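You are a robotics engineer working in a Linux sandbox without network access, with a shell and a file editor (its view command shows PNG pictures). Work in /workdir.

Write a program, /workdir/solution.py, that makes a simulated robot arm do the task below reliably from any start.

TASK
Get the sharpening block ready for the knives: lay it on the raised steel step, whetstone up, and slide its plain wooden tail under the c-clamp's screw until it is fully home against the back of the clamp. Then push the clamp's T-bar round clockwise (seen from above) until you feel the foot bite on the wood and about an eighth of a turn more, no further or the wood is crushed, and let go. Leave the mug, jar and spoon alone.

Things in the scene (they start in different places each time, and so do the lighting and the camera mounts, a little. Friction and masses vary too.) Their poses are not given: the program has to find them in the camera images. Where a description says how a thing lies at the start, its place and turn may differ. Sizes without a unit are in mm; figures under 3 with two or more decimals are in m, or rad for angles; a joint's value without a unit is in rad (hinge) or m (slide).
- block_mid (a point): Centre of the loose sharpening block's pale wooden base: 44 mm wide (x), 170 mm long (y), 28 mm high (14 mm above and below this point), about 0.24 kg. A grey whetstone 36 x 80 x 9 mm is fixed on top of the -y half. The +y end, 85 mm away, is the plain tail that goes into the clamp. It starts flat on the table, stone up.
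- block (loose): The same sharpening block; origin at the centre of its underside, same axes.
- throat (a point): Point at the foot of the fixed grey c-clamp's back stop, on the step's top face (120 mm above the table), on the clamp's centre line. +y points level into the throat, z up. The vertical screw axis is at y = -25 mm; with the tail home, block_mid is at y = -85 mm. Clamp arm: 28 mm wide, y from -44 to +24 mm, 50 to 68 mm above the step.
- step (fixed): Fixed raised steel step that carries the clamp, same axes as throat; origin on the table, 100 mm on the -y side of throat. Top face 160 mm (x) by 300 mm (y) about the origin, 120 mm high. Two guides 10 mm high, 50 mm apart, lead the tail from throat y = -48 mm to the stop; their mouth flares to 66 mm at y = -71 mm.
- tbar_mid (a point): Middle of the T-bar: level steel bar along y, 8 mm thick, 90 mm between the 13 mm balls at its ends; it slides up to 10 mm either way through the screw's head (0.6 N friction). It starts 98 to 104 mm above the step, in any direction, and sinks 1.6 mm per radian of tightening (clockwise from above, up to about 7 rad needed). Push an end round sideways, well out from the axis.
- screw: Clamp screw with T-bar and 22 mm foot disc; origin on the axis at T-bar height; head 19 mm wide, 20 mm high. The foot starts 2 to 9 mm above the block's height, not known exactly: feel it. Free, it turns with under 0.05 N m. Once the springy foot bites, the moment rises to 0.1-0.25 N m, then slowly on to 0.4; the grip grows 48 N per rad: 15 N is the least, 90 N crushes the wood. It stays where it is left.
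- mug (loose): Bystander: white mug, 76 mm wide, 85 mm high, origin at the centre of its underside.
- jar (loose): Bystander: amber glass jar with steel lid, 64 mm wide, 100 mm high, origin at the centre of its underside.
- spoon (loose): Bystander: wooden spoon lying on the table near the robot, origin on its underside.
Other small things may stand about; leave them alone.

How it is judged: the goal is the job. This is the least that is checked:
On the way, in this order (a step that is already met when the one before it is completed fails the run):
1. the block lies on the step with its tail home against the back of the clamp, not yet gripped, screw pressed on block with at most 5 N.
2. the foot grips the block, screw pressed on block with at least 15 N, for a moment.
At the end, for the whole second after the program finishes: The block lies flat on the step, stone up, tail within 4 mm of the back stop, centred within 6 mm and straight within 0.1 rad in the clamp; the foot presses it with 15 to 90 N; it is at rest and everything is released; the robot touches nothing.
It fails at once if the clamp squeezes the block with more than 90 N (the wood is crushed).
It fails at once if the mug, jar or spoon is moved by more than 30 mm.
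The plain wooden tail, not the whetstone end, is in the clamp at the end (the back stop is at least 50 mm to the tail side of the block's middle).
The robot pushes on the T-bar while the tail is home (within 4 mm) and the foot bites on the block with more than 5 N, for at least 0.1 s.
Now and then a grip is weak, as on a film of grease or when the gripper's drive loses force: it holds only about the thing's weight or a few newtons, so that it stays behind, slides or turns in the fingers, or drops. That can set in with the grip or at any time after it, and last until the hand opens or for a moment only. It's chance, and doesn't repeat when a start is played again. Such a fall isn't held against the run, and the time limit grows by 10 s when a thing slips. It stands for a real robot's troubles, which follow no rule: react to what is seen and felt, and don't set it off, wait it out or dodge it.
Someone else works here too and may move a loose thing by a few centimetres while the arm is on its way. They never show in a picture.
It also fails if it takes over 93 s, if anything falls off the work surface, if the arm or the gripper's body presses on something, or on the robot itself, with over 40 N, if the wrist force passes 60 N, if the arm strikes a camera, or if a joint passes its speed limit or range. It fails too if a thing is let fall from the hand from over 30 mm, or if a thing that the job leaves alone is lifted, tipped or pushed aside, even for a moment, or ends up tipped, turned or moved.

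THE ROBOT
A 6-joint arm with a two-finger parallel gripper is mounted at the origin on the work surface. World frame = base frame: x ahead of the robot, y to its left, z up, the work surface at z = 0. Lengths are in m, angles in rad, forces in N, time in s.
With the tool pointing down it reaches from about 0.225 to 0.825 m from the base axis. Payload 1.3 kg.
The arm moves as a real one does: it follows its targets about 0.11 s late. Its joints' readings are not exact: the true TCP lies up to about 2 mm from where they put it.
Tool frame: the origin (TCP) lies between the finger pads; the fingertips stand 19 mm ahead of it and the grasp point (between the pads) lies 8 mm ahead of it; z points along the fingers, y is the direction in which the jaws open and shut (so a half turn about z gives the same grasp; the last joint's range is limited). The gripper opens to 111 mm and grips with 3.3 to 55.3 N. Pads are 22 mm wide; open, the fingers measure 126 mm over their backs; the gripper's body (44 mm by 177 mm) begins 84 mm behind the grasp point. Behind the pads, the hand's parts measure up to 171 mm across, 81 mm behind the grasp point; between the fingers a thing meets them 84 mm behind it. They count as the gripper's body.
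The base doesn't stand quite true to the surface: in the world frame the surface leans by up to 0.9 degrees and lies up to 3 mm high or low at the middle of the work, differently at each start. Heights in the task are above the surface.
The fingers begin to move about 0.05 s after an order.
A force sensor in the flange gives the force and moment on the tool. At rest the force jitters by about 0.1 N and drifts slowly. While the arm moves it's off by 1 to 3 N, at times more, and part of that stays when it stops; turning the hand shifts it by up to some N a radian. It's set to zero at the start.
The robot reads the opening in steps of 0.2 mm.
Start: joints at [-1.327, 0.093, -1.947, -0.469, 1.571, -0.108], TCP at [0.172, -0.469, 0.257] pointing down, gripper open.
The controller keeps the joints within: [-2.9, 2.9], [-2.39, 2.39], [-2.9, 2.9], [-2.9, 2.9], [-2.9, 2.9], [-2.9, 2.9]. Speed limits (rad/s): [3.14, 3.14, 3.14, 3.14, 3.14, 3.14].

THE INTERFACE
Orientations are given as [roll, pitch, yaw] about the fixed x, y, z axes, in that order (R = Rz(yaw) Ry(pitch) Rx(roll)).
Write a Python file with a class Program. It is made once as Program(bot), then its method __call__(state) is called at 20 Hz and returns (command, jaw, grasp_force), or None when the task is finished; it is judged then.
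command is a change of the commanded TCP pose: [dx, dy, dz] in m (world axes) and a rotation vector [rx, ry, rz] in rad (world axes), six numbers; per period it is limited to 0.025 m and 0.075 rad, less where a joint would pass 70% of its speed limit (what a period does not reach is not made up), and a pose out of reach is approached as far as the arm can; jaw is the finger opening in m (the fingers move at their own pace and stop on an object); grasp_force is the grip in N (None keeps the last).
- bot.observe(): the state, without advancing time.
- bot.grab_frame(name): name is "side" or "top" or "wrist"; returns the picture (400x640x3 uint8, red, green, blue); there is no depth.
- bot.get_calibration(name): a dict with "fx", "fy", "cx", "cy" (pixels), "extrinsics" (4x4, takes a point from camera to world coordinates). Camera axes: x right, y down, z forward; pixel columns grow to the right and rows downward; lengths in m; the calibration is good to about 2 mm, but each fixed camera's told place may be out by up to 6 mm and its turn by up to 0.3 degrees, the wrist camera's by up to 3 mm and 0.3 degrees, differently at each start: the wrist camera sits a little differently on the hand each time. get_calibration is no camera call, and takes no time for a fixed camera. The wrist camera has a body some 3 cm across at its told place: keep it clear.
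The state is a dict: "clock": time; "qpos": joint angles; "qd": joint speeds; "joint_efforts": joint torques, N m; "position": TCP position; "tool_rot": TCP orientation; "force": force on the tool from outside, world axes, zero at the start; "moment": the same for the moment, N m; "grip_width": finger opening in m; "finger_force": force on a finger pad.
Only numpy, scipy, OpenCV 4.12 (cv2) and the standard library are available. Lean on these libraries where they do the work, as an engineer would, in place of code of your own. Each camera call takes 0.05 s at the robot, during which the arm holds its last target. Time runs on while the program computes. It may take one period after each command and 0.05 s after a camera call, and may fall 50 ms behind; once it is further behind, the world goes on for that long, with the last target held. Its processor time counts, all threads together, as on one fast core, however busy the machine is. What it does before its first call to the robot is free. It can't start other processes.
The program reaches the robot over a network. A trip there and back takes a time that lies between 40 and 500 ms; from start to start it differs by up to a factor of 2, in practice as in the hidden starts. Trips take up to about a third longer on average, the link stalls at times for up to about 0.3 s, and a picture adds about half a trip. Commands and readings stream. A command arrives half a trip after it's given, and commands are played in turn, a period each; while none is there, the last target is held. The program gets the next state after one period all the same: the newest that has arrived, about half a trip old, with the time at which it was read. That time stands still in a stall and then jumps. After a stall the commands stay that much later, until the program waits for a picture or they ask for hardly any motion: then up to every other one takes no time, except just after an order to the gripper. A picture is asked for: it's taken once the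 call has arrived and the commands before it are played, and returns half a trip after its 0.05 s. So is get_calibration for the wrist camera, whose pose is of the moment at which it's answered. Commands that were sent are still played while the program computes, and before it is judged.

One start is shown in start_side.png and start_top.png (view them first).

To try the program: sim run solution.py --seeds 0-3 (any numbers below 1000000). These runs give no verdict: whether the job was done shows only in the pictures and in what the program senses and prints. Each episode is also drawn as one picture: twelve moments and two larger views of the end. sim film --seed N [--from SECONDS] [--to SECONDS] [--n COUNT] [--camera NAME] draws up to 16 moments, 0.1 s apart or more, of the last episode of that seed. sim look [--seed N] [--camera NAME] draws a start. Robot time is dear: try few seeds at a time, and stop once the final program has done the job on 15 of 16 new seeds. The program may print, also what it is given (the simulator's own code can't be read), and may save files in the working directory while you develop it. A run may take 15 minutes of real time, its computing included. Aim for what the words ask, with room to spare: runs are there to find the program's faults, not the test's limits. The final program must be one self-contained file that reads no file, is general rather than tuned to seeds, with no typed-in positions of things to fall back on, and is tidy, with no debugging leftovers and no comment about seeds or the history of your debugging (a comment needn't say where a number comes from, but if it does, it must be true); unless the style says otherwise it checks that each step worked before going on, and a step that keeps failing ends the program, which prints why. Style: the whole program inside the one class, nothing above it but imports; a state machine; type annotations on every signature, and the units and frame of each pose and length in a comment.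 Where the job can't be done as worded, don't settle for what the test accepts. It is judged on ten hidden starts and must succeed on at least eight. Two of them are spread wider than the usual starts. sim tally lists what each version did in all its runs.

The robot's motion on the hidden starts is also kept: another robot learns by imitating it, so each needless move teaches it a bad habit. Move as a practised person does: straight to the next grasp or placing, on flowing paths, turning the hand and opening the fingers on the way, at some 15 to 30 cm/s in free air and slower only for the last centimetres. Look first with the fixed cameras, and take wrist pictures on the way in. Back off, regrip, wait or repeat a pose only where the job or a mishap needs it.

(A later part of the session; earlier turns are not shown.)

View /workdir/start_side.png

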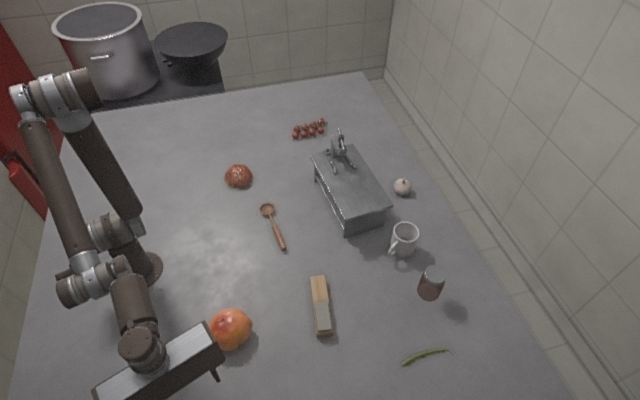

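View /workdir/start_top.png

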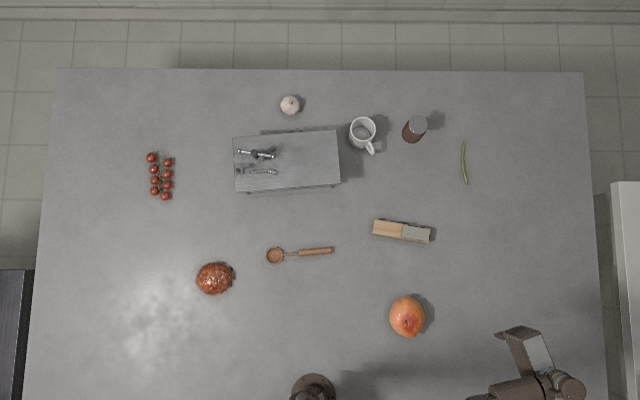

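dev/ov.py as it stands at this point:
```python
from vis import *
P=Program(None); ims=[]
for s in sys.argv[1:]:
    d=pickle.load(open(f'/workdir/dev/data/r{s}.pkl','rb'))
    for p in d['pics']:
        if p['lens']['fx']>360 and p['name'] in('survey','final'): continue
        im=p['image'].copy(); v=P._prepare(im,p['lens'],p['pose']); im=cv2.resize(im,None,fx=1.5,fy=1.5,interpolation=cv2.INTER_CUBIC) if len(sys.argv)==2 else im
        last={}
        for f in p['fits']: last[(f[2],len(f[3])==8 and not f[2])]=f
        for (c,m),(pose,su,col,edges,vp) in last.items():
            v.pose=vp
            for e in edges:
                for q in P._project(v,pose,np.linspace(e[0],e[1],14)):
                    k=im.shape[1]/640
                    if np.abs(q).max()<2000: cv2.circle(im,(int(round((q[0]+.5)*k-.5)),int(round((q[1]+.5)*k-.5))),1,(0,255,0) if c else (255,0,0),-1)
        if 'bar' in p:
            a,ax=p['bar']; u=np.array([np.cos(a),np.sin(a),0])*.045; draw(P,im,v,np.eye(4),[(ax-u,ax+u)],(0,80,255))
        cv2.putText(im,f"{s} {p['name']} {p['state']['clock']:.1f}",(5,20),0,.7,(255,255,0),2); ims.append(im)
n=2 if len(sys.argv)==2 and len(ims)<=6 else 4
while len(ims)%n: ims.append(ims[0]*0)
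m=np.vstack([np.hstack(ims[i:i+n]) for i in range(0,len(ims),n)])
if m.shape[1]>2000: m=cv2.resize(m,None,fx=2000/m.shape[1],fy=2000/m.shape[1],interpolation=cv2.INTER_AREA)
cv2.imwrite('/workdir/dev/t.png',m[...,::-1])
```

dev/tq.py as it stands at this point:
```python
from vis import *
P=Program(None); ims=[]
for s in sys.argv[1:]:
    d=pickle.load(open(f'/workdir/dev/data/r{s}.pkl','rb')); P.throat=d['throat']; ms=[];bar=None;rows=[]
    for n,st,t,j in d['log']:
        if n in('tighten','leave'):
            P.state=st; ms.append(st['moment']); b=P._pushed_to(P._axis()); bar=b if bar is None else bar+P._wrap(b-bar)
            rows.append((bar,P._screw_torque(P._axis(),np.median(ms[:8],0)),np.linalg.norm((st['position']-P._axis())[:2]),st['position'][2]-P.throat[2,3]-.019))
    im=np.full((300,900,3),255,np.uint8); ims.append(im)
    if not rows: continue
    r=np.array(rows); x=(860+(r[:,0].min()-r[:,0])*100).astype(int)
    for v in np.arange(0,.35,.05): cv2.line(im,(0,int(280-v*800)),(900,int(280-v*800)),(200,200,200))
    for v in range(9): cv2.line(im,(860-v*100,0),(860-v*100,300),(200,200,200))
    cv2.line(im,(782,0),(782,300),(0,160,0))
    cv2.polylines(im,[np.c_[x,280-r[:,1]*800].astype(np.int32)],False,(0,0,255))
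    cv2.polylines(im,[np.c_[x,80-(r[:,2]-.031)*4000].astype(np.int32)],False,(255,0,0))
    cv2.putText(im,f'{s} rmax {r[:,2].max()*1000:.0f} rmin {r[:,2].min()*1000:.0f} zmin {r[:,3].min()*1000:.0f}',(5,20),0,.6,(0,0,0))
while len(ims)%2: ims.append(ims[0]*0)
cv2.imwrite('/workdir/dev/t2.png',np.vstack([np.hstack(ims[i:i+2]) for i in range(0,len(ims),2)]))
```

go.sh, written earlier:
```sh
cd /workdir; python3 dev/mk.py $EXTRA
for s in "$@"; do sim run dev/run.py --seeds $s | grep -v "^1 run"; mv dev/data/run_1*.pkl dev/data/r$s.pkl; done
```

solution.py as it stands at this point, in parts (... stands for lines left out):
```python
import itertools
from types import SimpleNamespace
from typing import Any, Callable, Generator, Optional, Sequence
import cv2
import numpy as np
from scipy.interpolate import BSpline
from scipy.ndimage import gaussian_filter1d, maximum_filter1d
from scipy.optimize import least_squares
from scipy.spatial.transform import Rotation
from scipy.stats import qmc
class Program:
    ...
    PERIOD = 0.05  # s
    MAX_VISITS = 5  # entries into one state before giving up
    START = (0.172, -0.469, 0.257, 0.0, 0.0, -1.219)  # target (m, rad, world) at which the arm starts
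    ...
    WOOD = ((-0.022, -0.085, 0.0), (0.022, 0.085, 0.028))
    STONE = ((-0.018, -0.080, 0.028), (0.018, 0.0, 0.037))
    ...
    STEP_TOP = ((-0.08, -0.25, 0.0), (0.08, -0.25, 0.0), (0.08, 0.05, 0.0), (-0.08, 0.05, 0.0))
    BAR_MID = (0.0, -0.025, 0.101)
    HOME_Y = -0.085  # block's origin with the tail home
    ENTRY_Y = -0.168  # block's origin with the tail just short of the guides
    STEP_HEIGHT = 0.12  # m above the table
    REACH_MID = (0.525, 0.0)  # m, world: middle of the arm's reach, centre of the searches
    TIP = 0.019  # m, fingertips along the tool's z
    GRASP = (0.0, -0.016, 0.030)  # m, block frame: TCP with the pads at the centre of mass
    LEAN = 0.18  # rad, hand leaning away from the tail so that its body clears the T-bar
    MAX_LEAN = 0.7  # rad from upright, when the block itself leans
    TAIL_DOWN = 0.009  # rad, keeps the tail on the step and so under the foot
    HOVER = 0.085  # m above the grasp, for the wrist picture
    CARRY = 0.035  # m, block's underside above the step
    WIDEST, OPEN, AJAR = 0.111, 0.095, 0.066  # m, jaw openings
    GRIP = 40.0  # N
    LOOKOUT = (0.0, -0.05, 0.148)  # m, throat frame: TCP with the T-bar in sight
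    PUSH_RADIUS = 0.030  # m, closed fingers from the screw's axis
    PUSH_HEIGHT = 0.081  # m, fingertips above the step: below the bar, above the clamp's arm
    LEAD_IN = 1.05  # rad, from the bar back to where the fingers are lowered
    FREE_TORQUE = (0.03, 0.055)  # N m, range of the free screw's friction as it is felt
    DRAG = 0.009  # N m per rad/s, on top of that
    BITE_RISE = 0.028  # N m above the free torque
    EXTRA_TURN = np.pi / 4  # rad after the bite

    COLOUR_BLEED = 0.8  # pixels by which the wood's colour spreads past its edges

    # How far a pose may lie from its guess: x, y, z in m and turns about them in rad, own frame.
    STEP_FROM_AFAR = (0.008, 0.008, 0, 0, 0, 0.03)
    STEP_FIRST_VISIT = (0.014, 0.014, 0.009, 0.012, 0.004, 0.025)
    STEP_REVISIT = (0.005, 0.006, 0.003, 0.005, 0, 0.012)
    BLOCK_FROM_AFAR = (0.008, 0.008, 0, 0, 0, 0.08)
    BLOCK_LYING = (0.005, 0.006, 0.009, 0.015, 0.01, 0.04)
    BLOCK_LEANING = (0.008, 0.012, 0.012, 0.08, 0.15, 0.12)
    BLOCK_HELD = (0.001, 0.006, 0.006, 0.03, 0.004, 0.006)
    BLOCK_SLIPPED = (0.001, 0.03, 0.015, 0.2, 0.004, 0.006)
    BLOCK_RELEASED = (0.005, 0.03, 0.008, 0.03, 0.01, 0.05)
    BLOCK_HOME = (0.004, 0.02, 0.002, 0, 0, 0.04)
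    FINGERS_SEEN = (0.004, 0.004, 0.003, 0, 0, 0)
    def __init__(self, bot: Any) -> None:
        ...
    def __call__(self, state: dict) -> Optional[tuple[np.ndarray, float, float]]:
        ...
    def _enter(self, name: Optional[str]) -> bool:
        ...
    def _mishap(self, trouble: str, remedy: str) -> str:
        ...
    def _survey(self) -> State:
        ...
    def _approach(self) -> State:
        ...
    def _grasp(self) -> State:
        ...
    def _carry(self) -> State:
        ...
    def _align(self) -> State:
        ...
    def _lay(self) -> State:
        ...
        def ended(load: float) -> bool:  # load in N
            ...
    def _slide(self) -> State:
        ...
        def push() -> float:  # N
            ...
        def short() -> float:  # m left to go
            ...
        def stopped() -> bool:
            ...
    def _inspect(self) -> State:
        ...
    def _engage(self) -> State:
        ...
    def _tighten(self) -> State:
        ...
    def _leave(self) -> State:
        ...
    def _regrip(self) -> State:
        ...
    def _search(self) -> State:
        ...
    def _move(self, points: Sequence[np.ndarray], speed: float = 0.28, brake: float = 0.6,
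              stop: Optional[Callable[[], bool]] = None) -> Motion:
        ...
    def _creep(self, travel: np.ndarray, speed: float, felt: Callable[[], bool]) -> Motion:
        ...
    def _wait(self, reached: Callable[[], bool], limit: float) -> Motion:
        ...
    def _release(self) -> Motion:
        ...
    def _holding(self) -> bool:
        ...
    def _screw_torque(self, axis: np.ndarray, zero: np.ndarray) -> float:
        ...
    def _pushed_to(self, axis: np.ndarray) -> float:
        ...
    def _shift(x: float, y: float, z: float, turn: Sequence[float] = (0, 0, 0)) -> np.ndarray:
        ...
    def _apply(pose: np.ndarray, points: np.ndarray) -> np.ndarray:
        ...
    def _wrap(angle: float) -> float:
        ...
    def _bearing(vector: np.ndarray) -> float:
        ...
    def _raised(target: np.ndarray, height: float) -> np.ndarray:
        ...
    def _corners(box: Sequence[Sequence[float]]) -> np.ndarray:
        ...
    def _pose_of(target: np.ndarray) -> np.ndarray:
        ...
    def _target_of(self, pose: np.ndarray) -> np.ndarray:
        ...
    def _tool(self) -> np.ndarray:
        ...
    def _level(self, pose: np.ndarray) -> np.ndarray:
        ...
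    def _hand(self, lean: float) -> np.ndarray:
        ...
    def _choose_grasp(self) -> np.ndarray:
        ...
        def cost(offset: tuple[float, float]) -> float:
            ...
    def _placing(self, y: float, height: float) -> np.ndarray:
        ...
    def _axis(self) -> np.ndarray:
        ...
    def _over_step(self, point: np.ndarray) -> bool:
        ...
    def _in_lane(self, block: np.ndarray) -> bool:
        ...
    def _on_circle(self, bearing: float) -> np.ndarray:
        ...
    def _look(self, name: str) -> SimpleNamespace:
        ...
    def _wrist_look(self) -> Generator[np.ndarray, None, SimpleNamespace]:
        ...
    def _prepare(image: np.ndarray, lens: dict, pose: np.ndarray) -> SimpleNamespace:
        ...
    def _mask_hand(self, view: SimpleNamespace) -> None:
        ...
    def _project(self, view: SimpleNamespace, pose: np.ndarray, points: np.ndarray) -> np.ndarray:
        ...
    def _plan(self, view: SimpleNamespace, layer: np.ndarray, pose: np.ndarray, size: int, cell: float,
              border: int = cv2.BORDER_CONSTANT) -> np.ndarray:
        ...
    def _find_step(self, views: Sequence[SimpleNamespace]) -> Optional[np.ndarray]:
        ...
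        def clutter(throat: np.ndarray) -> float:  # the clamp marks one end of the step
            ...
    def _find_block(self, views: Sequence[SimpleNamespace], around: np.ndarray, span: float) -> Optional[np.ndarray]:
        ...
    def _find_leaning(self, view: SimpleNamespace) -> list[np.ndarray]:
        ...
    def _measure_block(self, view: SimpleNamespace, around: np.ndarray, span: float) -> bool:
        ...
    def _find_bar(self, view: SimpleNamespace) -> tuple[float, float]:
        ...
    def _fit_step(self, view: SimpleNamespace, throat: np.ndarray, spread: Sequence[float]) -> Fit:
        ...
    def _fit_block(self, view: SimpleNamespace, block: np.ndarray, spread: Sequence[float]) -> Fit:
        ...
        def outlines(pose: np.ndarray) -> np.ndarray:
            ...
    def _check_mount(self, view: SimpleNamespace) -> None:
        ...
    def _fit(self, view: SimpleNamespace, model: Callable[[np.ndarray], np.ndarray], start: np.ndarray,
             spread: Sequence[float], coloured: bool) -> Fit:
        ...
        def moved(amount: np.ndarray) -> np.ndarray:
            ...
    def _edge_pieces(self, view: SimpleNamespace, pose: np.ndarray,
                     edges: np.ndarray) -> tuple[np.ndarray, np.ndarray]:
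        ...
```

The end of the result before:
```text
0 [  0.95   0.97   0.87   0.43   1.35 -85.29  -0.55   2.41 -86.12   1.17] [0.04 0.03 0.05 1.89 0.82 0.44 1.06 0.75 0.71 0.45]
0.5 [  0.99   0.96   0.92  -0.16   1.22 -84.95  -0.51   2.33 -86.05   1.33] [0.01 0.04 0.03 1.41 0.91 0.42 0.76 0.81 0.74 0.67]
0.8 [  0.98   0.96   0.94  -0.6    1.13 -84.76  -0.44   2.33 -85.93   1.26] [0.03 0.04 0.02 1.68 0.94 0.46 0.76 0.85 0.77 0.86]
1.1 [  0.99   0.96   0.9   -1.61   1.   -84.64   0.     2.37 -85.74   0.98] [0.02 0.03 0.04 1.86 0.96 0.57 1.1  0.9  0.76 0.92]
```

```bash
cd /workdir; sed -i 's/COLOUR_BLEED = 0.8/COLOUR_BLEED = 0.6/' solution.py
cat > dev/weakslide.py <<'E'

Logged=Program
class Program(Logged):
    n=0
    def __call__(s,st):
        r=super().__call__(st)
        if r is not None and s.name=='slide' and s.visits['slide']==1:
            s.n+=1
            if s.n>10 and r[1]==0: return r[0],.0450,r[2]
        return r
E
cat > dev/pivot.py <<'E'

Logged=Program
class Program(Logged):
    n=0
    def _choose_grasp(s):
        g=super()._choose_grasp()
        if s.visits.get('carry',0)==0: g[1,3]-=.012
        return g
    def __call__(s,st):
        r=super().__call__(st)
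        if r is not None and s.name=='carry' and s.visits['carry']==1:
            s.n+=1
            if s.n>10: return r[0],r[1],3.3
        return r
E
echo 1.0 > dev/at.txt; EXTRA=dev/drop.py bash dev/go.sh 20 | grep -v -E "mount|step \["; EXTRA=dev/weakslide.py bash dev/go.sh 26 | grep -v -E "mount|step \["; EXTRA=dev/pivot.py bash dev/go.sh 27 | grep -v -E "mount|step \["; python3 dev/ov.py 20 26 27
```

View /workdir/dev/t.png

```text
seed 20: ran (27.77 s, 1.05 s of it while the program computed)
  peaks (forces smoothed over 0.04 s; joint_speed as a share of its limit): {'wrist_N': 7.08, 'joint_speed': 0.4}; upsets: ['block was moved 26 mm at 2.0 s']
  printed:
       approach block [429.8, -175.3, 1.7, -0.3, 0.1, 9.4] d [1.0, -3.0, 1.7, -0.3, 0.1, 1.4] 1.00
    6.5 s: the block slipped out -> search
       search block [474.3, -151.3, 0.4, 0.1, -0.0, 2.2] d [-2.8, -6.4, 0.4, 0.1, -0.0, -1.8] 0.52
       search block [474.7, -125.9, 67.3, 53.2, -0.8, 0.9] d [1.4, -12.0, 8.0, -7.0, -0.2, 0.8] 1.00
       search block [474.8, -126.1, 66.6, 52.8, -0.8, 0.9] d [1.4, -4.0, 1.2, -1.7, -0.3, 0.7] 1.00
       search block [473.8, -126.5, 66.8, 52.4, 0.7, 2.5] d [-3.8, -4.5, 2.2, -0.9, -12.0, -9.7] 1.00
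       search block [474.8, -126.2, 65.9, 52.5, -0.6, 1.1] d [-4.5, -4.5, 0.7, -1.8, -7.0, -4.3] 1.00
       approach block [474.1, -130.5, 68.0, 49.3, 0.6, 1.8] d [0.7, 6.5, -1.2, 0.6, 1.2, 0.3] 0.99
       approach block [474.2, -134.7, 60.2, 50.3, 0.9, 2.3] d [-5.9, -2.4, -2.8, 2.8, -11.1, -11.1] 0.70
       approach block [474.6, -130.7, 67.7, 48.7, -0.0, 1.1] d [-0.2, 5.9, -0.8, 0.4, 6.7, 5.9] 1.00
       approach block [474.2, -130.5, 68.0, 49.4, 0.5, 1.7] d [2.1, 6.0, -0.6, 0.9, -5.4, -5.4] 0.99
       align grasp [0.5, -15.2, 32.2, 180.0, -9.2, -90.0] 1.00
    14.5 s: the block sits badly in the fingers -> regrip
       regrip block in throat [0.9, -168.2, 0.1, 0.2, 0.2, 0.1] 1.00
       inspect block in throat [0.6, -85.9, 1.6, 0.0, 0.0, 0.3] 0.95
       bar 0.10 lead 0.32
    The foot bit after 3.6 rad and was tightened by an eighth of a turn.
       final block in throat [0.8, -84.4, 0.9, 0.0, 0.0, 0.4] 0.88
       bar 2.09 lead 0.34
    approach@0.3 grasp@3.2 carry@4.9 search@6.5 approach@7.6 grasp@9.6 carry@11.3 align@12.9 lay@13.2 regrip@14.5 grasp@15.1 slide@16.5 inspect@18.6 engage@20.0 tighten@21.0 leave@25.1 None@25.9
       low pad force (6.1, 0) (18.5, 0) 11
seed 20 drawn, picture: /workdir/pics/film_41_20.png
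seed 26: ran (27.1 s, 0.94 s of it while the program computed)
  peaks (forces smoothed over 0.04 s; joint_speed as a share of its limit): {'wrist_N': 8.38, 'joint_speed': 0.37}
  printed:
       approach block [481.3, -264.0, 0.9, -0.6, -0.1, -19.1] d [1.2, -2.0, 0.9, -0.6, -0.1, 0.9] 1.00
       align grasp [0.2, -16.7, 32.2, 180.0, 9.8, -90.1] 1.00
    10.7 s: the back stop is not felt -> regrip
       regrip block in throat [-0.3, -84.4, -0.4, 0.5, -0.1, -0.5] 0.43
    11.2 s: the block is not lying between the fingers -> search
       search block [466.4, 74.8, 120.5, 0.1, -0.0, 4.9] d [0.6, -9.7, 2.1, 0.1, -0.0, 0.9] 0.98
       approach block [331.0, -24.5, -1.7, 0.1, 0.0, -158.0] d [-0.9, -0.4, -0.1, 0.1, 0.0, -2.0] 0.10
       approach block [466.8, 76.5, 119.5, -0.5, -0.1, 4.7] d [0.5, -1.3, 1.1, -0.5, -0.1, 0.7] 0.95
       inspect block in throat [0.9, -86.6, 1.5, 0.0, 0.0, -0.5] 0.85
       bar 0.89 lead 0.38
    The foot bit after 4.1 rad and was tightened by an eighth of a turn.
       final block in throat [1.2, -85.1, 1.0, 0.0, 0.0, -0.5] 0.85
       bar 2.57 lead 0.34
    approach@0.3 grasp@3.1 carry@4.7 align@6.7 lay@7.0 slide@8.4 regrip@10.7 search@11.2 approach@12.3 grasp@13.6 slide@15.3 inspect@17.4 engage@18.7 tighten@19.7 leave@24.4 None@25.2
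       low pad force (9.1, 0) (17.3, 0) 35
seed 26 drawn, picture: /workdir/pics/film_42_26.png
seed 27: ran (21.09 s, 4.8 s of it while the program computed)
  peaks (forces smoothed over 0.04 s; joint_speed as a share of its limit): {'wrist_N': 5.01, 'joint_speed': 0.27}; upsets: ['block was moved 32 mm at 2.7 s']
  printed:
       approach block [617.9, -104.4, 1.9, -0.4, -0.2, -14.8] d [0.9, -4.0, 1.9, -0.4, -0.2, 1.2] 0.99
    7.2 s: the block slipped out -> search
       search block [603.5, 169.7, 12.0, -0.0, -0.0, -32.0] d [0.8, 2.6, 12.0, -0.0, -0.0, -4.0] 0.42
       search block [556.1, 110.8, 73.4, 76.1, 3.5, 49.9] d [-3.4, -6.9, -2.0, 4.5, 0.3, -3.6] 0.18
       search block [555.2, 112.7, 80.0, 85.3, -1.1, 54.8] d [-2.5, -3.5, 2.4, 8.1, 3.7, 1.9] 0.44
       search block [554.1, 110.8, 83.7, 85.4, -4.0, 57.6] d [-0.3, 0.9, -0.7, 7.5, -11.0, 1.7] 0.43
       search block [554.9, 111.9, 82.0, 85.8, -4.2, 64.3] d [-0.1, -0.8, -0.7, 7.8, -12.9, 1.4] 0.37
       search block [523.7, 38.0, 120.3, 0.0, -0.0, 148.4] d [0.2, -0.5, 0.3, 0.0, -0.0, 0.4] 0.28
       search block [559.5, 54.1, 0.7, 0.0, -0.0, -32.5] d [3.6, -0.8, 0.7, 0.0, -0.0, -0.5] 0.27
       search block [538.3, 45.9, 119.9, -0.0, -0.0, -27.9] d [-0.8, 2.7, -0.1, -0.0, -0.0, 0.1] 0.35
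       search block [566.5, 98.2, 78.0, 65.9, -0.0, 68.0] d [0.4, -0.6, 2.3, 0.0, 0.1, 0.0] 0.08
       search block [572.5, 101.7, 74.3, 60.3, 1.0, 76.8] d [2.0, 0.7, -0.1, 0.1, 0.7, -0.8] 0.21
       search block [570.0, 101.2, 78.5, 66.1, 0.0, 76.9] d [0.9, -1.1, 4.8, 0.2, 0.3, 0.1] 0.17
       search block [561.4, 96.7, 77.4, 66.0, 0.9, 58.6] d [-0.4, 0.5, -1.5, 0.1, -0.4, -1.1] 0.07
    10.3 s: no block is seen with its stone up -> search
       search block [586.4, 142.7, 1.9, 0.1, 0.0, -33.9] d [2.4, 4.2, 1.9, 0.1, 0.0, 2.1] 0.58
       search block [555.0, 110.0, 75.2, 73.4, 0.6, 46.9] d [-4.7, -5.1, -1.9, 1.9, -3.5, -1.8] 0.15
       search block [555.0, 114.3, 82.5, 86.4, 4.0, 51.4] d [-1.3, -0.8, 1.8, 9.0, 1.5, -3.8] 0.47
       search block [561.6, 118.7, 80.0, 74.1, 1.0, 77.3] d [0.1, -0.9, 0.7, 2.5, 1.0, -0.7] 0.11
       search block [557.7, 119.2, 86.1, 85.9, 0.4, 56.1] d [2.7, 2.8, 2.0, 8.6, -3.1, -1.1] 0.37
       search block [524.1, 38.1, 120.7, 0.0, -0.0, 148.4] d [-0.0, -0.8, 0.7, 0.0, -0.0, 0.4] 0.28
       search block [553.2, 108.2, 81.7, 78.1, -0.2, 110.9] d [-0.2, -0.9, -1.6, 0.7, -0.1, 0.2] 0.19
       search block [602.3, 130.2, 0.1, 0.0, 0.0, 147.9] d [0.5, -1.4, 0.1, 0.0, 0.0, -0.1] 0.27
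       search block [540.2, 44.3, 120.4, -0.0, -0.0, -32.3] d [1.4, 1.6, 0.4, -0.0, -0.0, -0.3] 0.26
       search block [565.9, 98.4, 77.9, 65.9, 0.1, 68.0] d [0.3, -0.4, 1.7, 0.0, 0.0, -0.1] 0.17
       search block [572.4, 101.7, 74.2, 60.3, 1.2, 76.6] d [1.9, 0.7, -0.2, 0.1, 0.6, -1.1] 0.14
       search block [563.2, 95.8, 77.6, 66.1, 1.1, 58.5] d [-0.2, -0.1, 0.5, 0.2, -0.4, -1.3] 0.14
       search block [569.3, 101.4, 78.4, 66.0, 0.1, 76.8] d [0.9, -0.9, 4.1, 0.1, 0.3, 0.0] 0.17
    12.7 s: no block is seen with its stone up -> search
       search block [516.4, 59.2, 119.9, -0.0, -0.0, 163.1] d [-0.6, -1.0, -0.1, -0.0, -0.0, -0.9] 0.14
       search block [560.2, 117.8, 79.9, 72.0, -1.0, 72.7] d [-1.1, -0.6, -0.5, 0.3, -3.9, -0.3] 0.21
       search block [556.0, 110.1, 76.8, 72.7, -1.1, 49.4] d [-4.0, -3.9, -0.7, 1.1, -1.6, 0.6] 0.16
       search block [558.5, 115.8, 78.1, 86.7, -6.5, 63.5] d [-3.4, -5.5, 2.2, 8.2, -14.1, 3.6] 0.57
       search block [555.2, 117.4, 78.7, 72.5, 0.3, 64.8] d [-1.4, -0.4, -5.0, 0.9, -3.0, -1.3] 0.17
       search block [524.0, 38.1, 120.7, 0.0, -0.0, 148.4] d [-0.0, -0.8, 0.7, 0.0, -0.0, 0.4] 0.28
       search block [553.0, 108.2, 81.9, 78.2, -0.1, 111.0] d [-0.1, -0.6, -1.7, 0.8, 0.0, 0.2] 0.19
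       search block [553.9, 114.8, 81.3, 78.4, -0.2, 102.7] d [-0.4, -1.2, -2.0, 1.0, 0.3, 0.3] 0.19
       search block [560.8, 109.6, 78.8, 72.5, -0.6, 110.2] d [-1.6, -2.3, 0.8, 0.9, -0.9, 0.3] 0.19
       search block [553.2, 101.5, 82.0, 77.9, -0.2, 118.8] d [-0.4, -0.9, -0.4, 0.5, -0.8, 0.0] 0.19
       search block [558.3, 57.1, 0.2, -0.0, -0.0, -32.5] d [1.0, 1.1, 0.2, -0.0, -0.0, -0.5] 0.41
       search block [543.3, 42.2, 120.8, -0.0, -0.0, -28.3] d [2.3, 1.9, 0.8, -0.0, -0.0, -0.3] 0.22
       search block [564.8, 98.3, 77.7, 65.9, 0.3, 67.6] d [-0.2, -0.2, 0.7, 0.0, -0.3, -0.5] 0.25
       search block [571.5, 101.7, 74.1, 60.3, 1.1, 76.6] d [1.7, 0.9, -1.0, 0.1, 0.6, -0.9] 0.21
       search block [562.6, 97.2, 77.8, 66.0, 0.6, 59.4] d [0.7, 0.5, -0.6, 0.1, 0.2, -0.5] 0.14
       search block [569.6, 101.5, 78.5, 66.0, 0.1, 76.9] d [1.0, -0.9, 4.4, 0.1, 0.3, 0.1] 0.17
    15.0 s: no block is seen with its stone up -> search
       search block [558.6, 117.2, 78.3, 73.2, 0.7, 74.3] d [-2.1, -1.7, -2.3, 1.6, -1.9, -1.3] 0.20
       search block [559.3, 114.3, 77.7, 83.8, -6.1, 69.4] d [-4.7, -6.1, 3.3, 5.7, -8.3, 4.4] 0.29
       search block [557.9, 122.8, 77.5, 72.4, 0.2, 65.2] d [-3.0, -2.4, -2.8, 0.8, -2.5, -1.1] 0.19
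       search block [568.5, 114.6, 76.2, 73.3, -7.1, 82.8] d [-5.5, -6.8, 6.2, 1.3, -4.5, 6.0] 0.19
       search block [524.0, 38.0, 120.5, 0.0, -0.0, 148.4] d [0.0, -0.7, 0.5, 0.0, -0.0, 0.4] 0.28
       search block [553.0, 108.2, 81.8, 78.1, -0.3, 111.0] d [-0.2, -0.8, -1.8, 0.8, 0.0, 0.3] 0.19
       search block [554.2, 114.9, 81.4, 78.3, -0.2, 102.6] d [-0.5, -1.3, -1.6, 1.0, 0.2, 0.3] 0.19
       search block [553.4, 125.0, 82.1, 77.8, 0.4, 50.3] d [-0.7, -0.5, -1.7, 0.5, -0.4, -0.5] 0.17
       search block [561.2, 109.4, 78.4, 72.6, -0.7, 110.1] d [-1.9, -2.7, 1.0, 1.0, -1.1, 0.4] 0.25
       search block [558.8, 57.3, 0.5, -0.0, -0.0, -32.4] d [1.3, 1.5, 0.5, -0.0, -0.0, -0.4] 0.50
       search block [565.0, 98.2, 77.7, 65.9, 0.4, 67.4] d [-0.2, -0.3, 0.9, 0.1, -0.4, -0.6] 0.17
       search block [565.1, 95.1, 78.0, 66.2, 1.0, 58.9] d [0.1, -0.7, 2.4, 0.3, -0.1, -1.1] 0.14
       search block [572.1, 101.7, 74.2, 60.3, 1.1, 76.6] d [1.9, 0.8, -0.4, 0.1, 0.6, -0.9] 0.21
       search block [565.3, 102.4, 77.9, 65.9, 0.3, 76.7] d [0.9, 0.3, 0.1, 0.0, 0.2, -0.2] 0.17
    17.4 s: no block is seen with its stone up -> search
       search block [514.5, 58.1, 119.3, -0.0, 0.0, 163.5] d [0.9, 0.5, -0.7, -0.0, 0.0, -0.5] 0.11
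       search block [559.3, 117.7, 79.3, 72.2, 0.0, 74.1] d [-1.3, -0.9, -1.4, 0.6, -2.3, -0.8] 0.24
       search block [555.4, 118.4, 81.5, 79.1, -2.1, 73.3] d [-1.6, -1.4, -0.6, 1.7, -3.6, 1.3] 0.18
       search block [556.2, 126.4, 83.6, 83.8, 0.1, 56.1] d [0.9, 0.7, 0.1, 6.4, -3.2, -0.9] 0.37
       search block [555.1, 125.3, 83.4, 83.6, 2.0, 51.4] d [0.6, 0.6, -0.3, 6.3, 1.0, -1.8] 0.40
       search block [524.1, 38.1, 120.7, 0.0, -0.0, 148.4] d [-0.1, -0.8, 0.7, 0.0, -0.0, 0.4] 0.28
       search block [552.7, 108.2, 81.9, 78.1, -0.1, 111.0] d [-0.0, -0.6, -1.9, 0.8, 0.0, 0.2] 0.19
       search block [553.6, 124.8, 82.0, 77.9, 0.4, 50.2] d [-0.7, -0.7, -1.5, 0.5, -0.5, -0.5] 0.17
       search block [553.9, 114.7, 81.1, 78.4, -0.2, 102.6] d [-0.5, -1.4, -2.0, 1.0, 0.2, 0.2] 0.19
       search block [560.8, 109.3, 78.2, 72.6, -0.6, 110.2] d [-1.9, -2.8, 0.6, 0.9, -0.9, 0.4] 0.25
       search block [561.0, 56.7, 0.8, 0.0, -0.0, -32.5] d [3.5, -0.8, 0.8, 0.0, -0.0, -0.5] 0.32
       search block [534.0, 50.8, 119.6, -0.0, -0.0, -36.1] d [-1.5, 2.4, -0.4, -0.0, -0.0, -0.1] 0.17
       search block [566.5, 97.6, 77.9, 65.9, 0.2, 67.7] d [-0.3, -0.8, 2.5, 0.1, -0.2, -0.3] 0.25
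       search block [565.4, 95.4, 78.0, 65.9, 0.1, 59.8] d [0.5, -0.6, 2.5, 0.1, 0.4, 0.1] 0.23
       search block [567.9, 102.3, 78.4, 66.2, 1.7, 58.5] d [0.6, -1.2, 4.6, 0.3, -0.2, -1.9] 0.36
       search block [568.1, 101.1, 78.2, 66.0, 0.3, 76.3] d [0.4, -0.7, 3.0, 0.1, -0.1, -0.4] 0.25
    19.7 s: no block is seen with its stone up -> search
    Giving up, 'search' keeps failing: no block is seen with its stone up
    approach@0.4 grasp@4.0 carry@5.7 search@7.2 search@10.3 search@12.7 search@15.0 search@17.4 search@19.7
       low pad force (6.5, 3) (7.1, 3) 15
seed 27 drawn, picture: /workdir/pics/film_43_27.png
```

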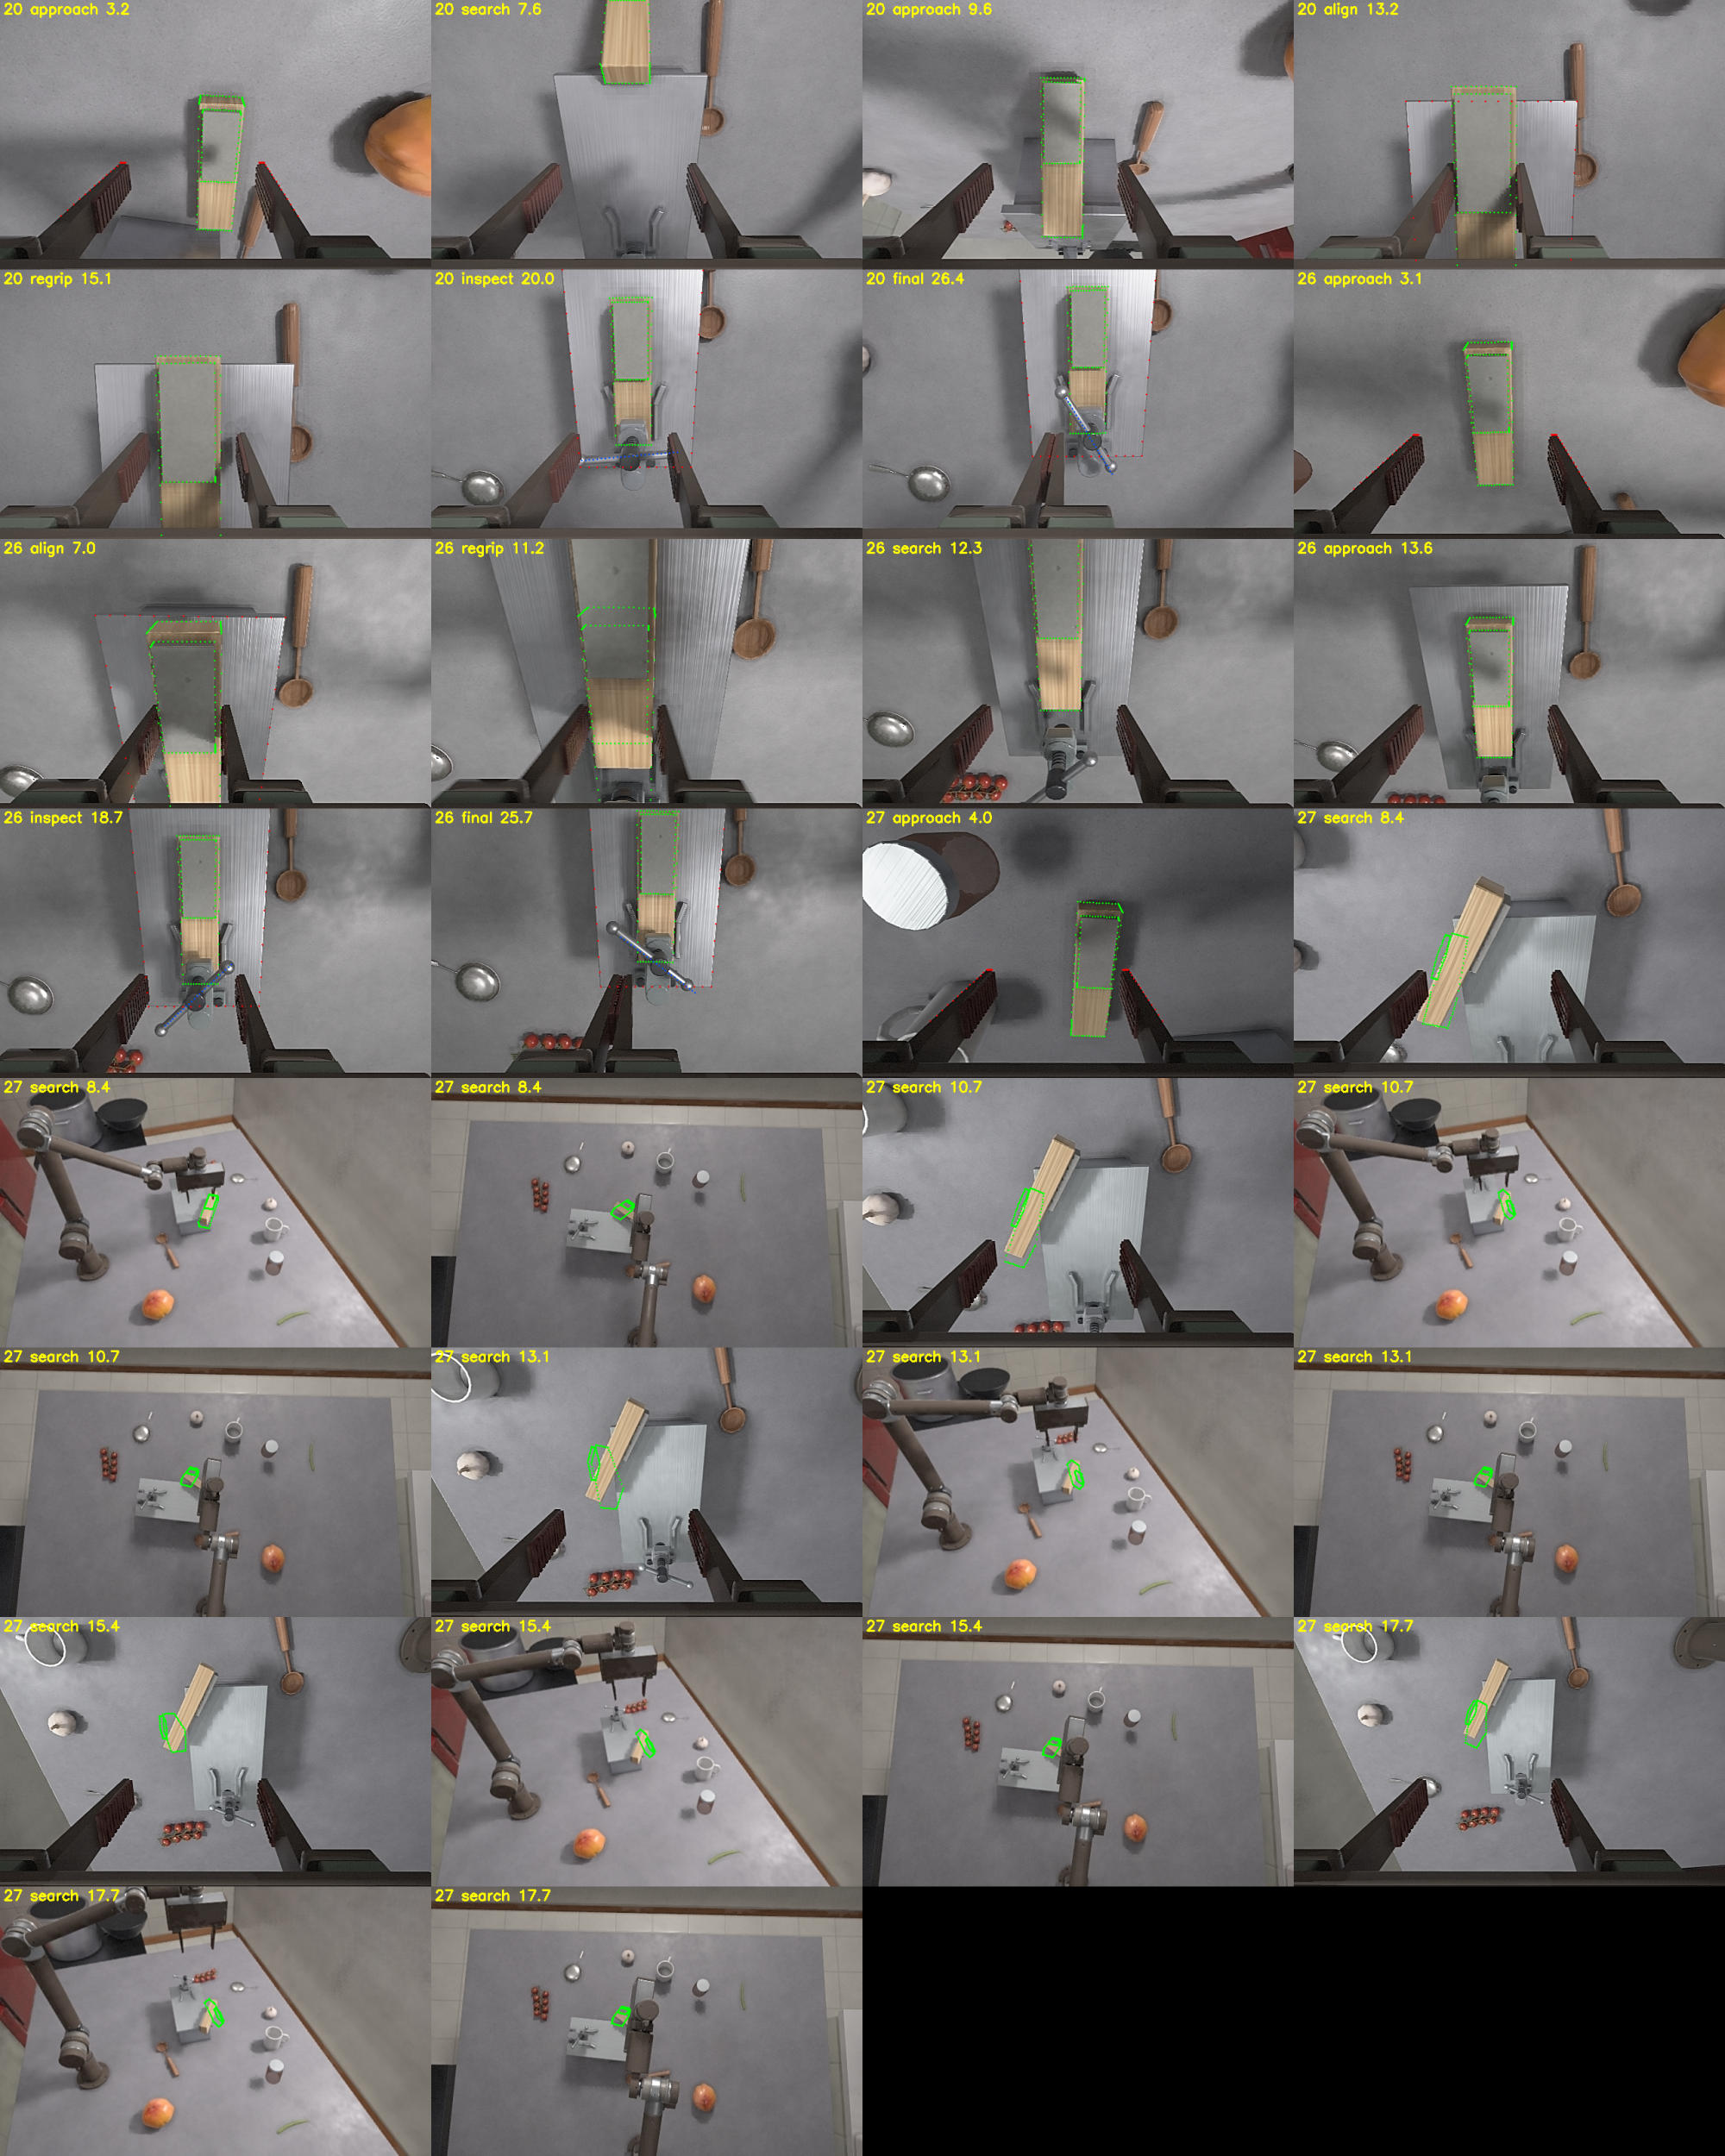

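```bash
cd /workdir; python3 dev/tq.py 20 21 22 23 24 26; python3 - <<'E'
import ast
t=ast.parse(open('/workdir/solution.py').read())
print([type(n).__name__ for n in t.body])
for n in ast.walk(t):
    if isinstance(n,ast.FunctionDef):
        miss=[a.arg for a in n.args.args if a.annotation is None and a.arg!='self']
        if miss or n.returns is None: print(n.name,miss)
E
sed -n 14,105p solution.py
```

View /workdir/dev/t2.png

```text
['Import', 'ImportFrom', 'ImportFrom', 'Import', 'Import', 'ImportFrom', 'ImportFrom', 'ImportFrom', 'ImportFrom', 'ImportFrom', 'ClassDef']
class Program:
    """Slides the sharpening block into the c-clamp and tightens the screw by feel.

    Units are m, rad, N and s, and pixels in pictures; heights are along the world's z.
    A "pose" is a 4x4 matrix from a thing's frame to the world frame, unless noted.
    A "target" is [x, y, z, roll, pitch, yaw] of the TCP in the world frame, with
    roll counted from the hand pointing down.
    A "view" is a picture with its camera's pose and lens (see _prepare).
    Frames: block (centre of the underside, +y to the tail), throat (foot of the back
    stop, +y into the clamp), tool (TCP, z along the fingers, y along the jaws).

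    Each state is a generator that yields one target per period and returns the
    name of the next state:
    survey > approach > grasp > carry > align > lay > slide > inspect > engage >
    tighten > leave. Mishaps lead through regrip or search back into this chain.
    """

    Motion = Generator[np.ndarray, None, bool]
    State = Generator[np.ndarray, None, Optional[str]]
    Fit = tuple[np.ndarray, float]  # a pose and the share of its edges that a picture bears out

    PERIOD = 0.05  # s
    MAX_VISITS = 5  # entries into one state before giving up
    START = (0.172, -0.469, 0.257, 0.0, 0.0, -1.219)  # target (m, rad, world) at which the arm starts

    # Boxes as (low corner, high corner), m, block frame.
    WOOD = ((-0.022, -0.085, 0.0), (0.022, 0.085, 0.028))
    STONE = ((-0.018, -0.080, 0.028), (0.018, 0.0, 0.037))
    # Step and clamp, m, throat frame.
    STEP_TOP = ((-0.08, -0.25, 0.0), (0.08, -0.25, 0.0), (0.08, 0.05, 0.0), (-0.08, 0.05, 0.0))
    BAR_MID = (0.0, -0.025, 0.101)
    HOME_Y = -0.085  # block's origin with the tail home
    ENTRY_Y = -0.168  # block's origin with the tail just short of the guides

    STEP_HEIGHT = 0.12  # m above the table
    REACH_MID = (0.525, 0.0)  # m, world: middle of the arm's reach, centre of the searches

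    TIP = 0.019  # m, fingertips along the tool's z
    GRASP = (0.0, -0.016, 0.030)  # m, block frame: TCP with the pads at the centre of mass
    LEAN = 0.18  # rad, hand leaning away from the tail so that its body clears the T-bar
    MAX_LEAN = 0.7  # rad from upright, when the block itself leans
    TAIL_DOWN = 0.009  # rad, keeps the tail on the step and so under the foot
    HOVER = 0.085  # m above the grasp, for the wrist picture
    CARRY = 0.035  # m, block's underside above the step
    WIDEST, OPEN, AJAR = 0.111, 0.095, 0.066  # m, jaw openings
    GRIP = 40.0  # N

    LOOKOUT = (0.0, -0.05, 0.148)  # m, throat frame: TCP with the T-bar in sight
    PUSH_RADIUS = 0.030  # m, closed fingers from the screw's axis
    PUSH_HEIGHT = 0.081  # m, fingertips above the step: below the bar, above the clamp's arm
    LEAD_IN = 1.05  # rad, from the bar back to where the fingers are lowered
    FREE_TORQUE = (0.03, 0.055)  # N m, range of the free screw's friction as it is felt
    DRAG = 0.009  # N m per rad/s, on top of that
    BITE_RISE = 0.028  # N m above the free torque
    EXTRA_TURN = np.pi / 4  # rad after the bite

    COLOUR_BLEED = 0.6  # pixels by which the wood's colour spreads past its edges

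    # How far a pose may lie from its guess: x, y, z in m and turns about them in rad, own frame.
    STEP_FROM_AFAR = (0.008, 0.008, 0, 0, 0, 0.03)
    STEP_FIRST_VISIT = (0.014, 0.014, 0.009, 0.012, 0.004, 0.025)
    STEP_REVISIT = (0.005, 0.006, 0.003, 0.005, 0, 0.012)
    BLOCK_FROM_AFAR = (0.008, 0.008, 0, 0, 0, 0.08)
    BLOCK_LYING = (0.005, 0.006, 0.009, 0.015, 0.01, 0.04)
    BLOCK_LEANING = (0.008, 0.012, 0.012, 0.08, 0.15, 0.12)
    BLOCK_HELD = (0.001, 0.006, 0.006, 0.03, 0.004, 0.006)
    BLOCK_SLIPPED = (0.001, 0.03, 0.015, 0.2, 0.004, 0.006)
    BLOCK_RELEASED = (0.005, 0.03, 0.008, 0.03, 0.01, 0.05)
    BLOCK_HOME = (0.004, 0.02, 0.002, 0, 0, 0.04)
    FINGERS_SEEN = (0.004, 0.004, 0.003, 0, 0, 0)

    def __init__(self, bot: Any) -> None:
        cv2.setNumThreads(1)
        self.bot = bot
        self.samples = 2 * qmc.Sobol(6, scramble=False).random(4096) - 1  # trial pose changes for _fit
        self.state: dict = {}
        self.target = np.array(self.START)  # as last commanded
        self.jaw = self.WIDEST  # m, as last commanded
        self.wrist_lens: dict = {}
        self.mount = np.eye(4)  # wrist camera frame to tool frame
        self.mount_checked = False
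        self.block = np.eye(4)  # block frame to world frame
        self.throat = np.eye(4)  # throat frame to world frame
        self.held = np.eye(4)  # block frame to tool frame
        self.needs_regrip = False
        self.bar_angle = 0.0  # rad, about the world's z from its x
        self.visits: dict[str, int] = {}
        self.trouble = ""
        self.running = self._survey()

    def __call__(self, state: dict) -> Optional[tuple[np.ndarray, float, float]]:
        self.state = state
```

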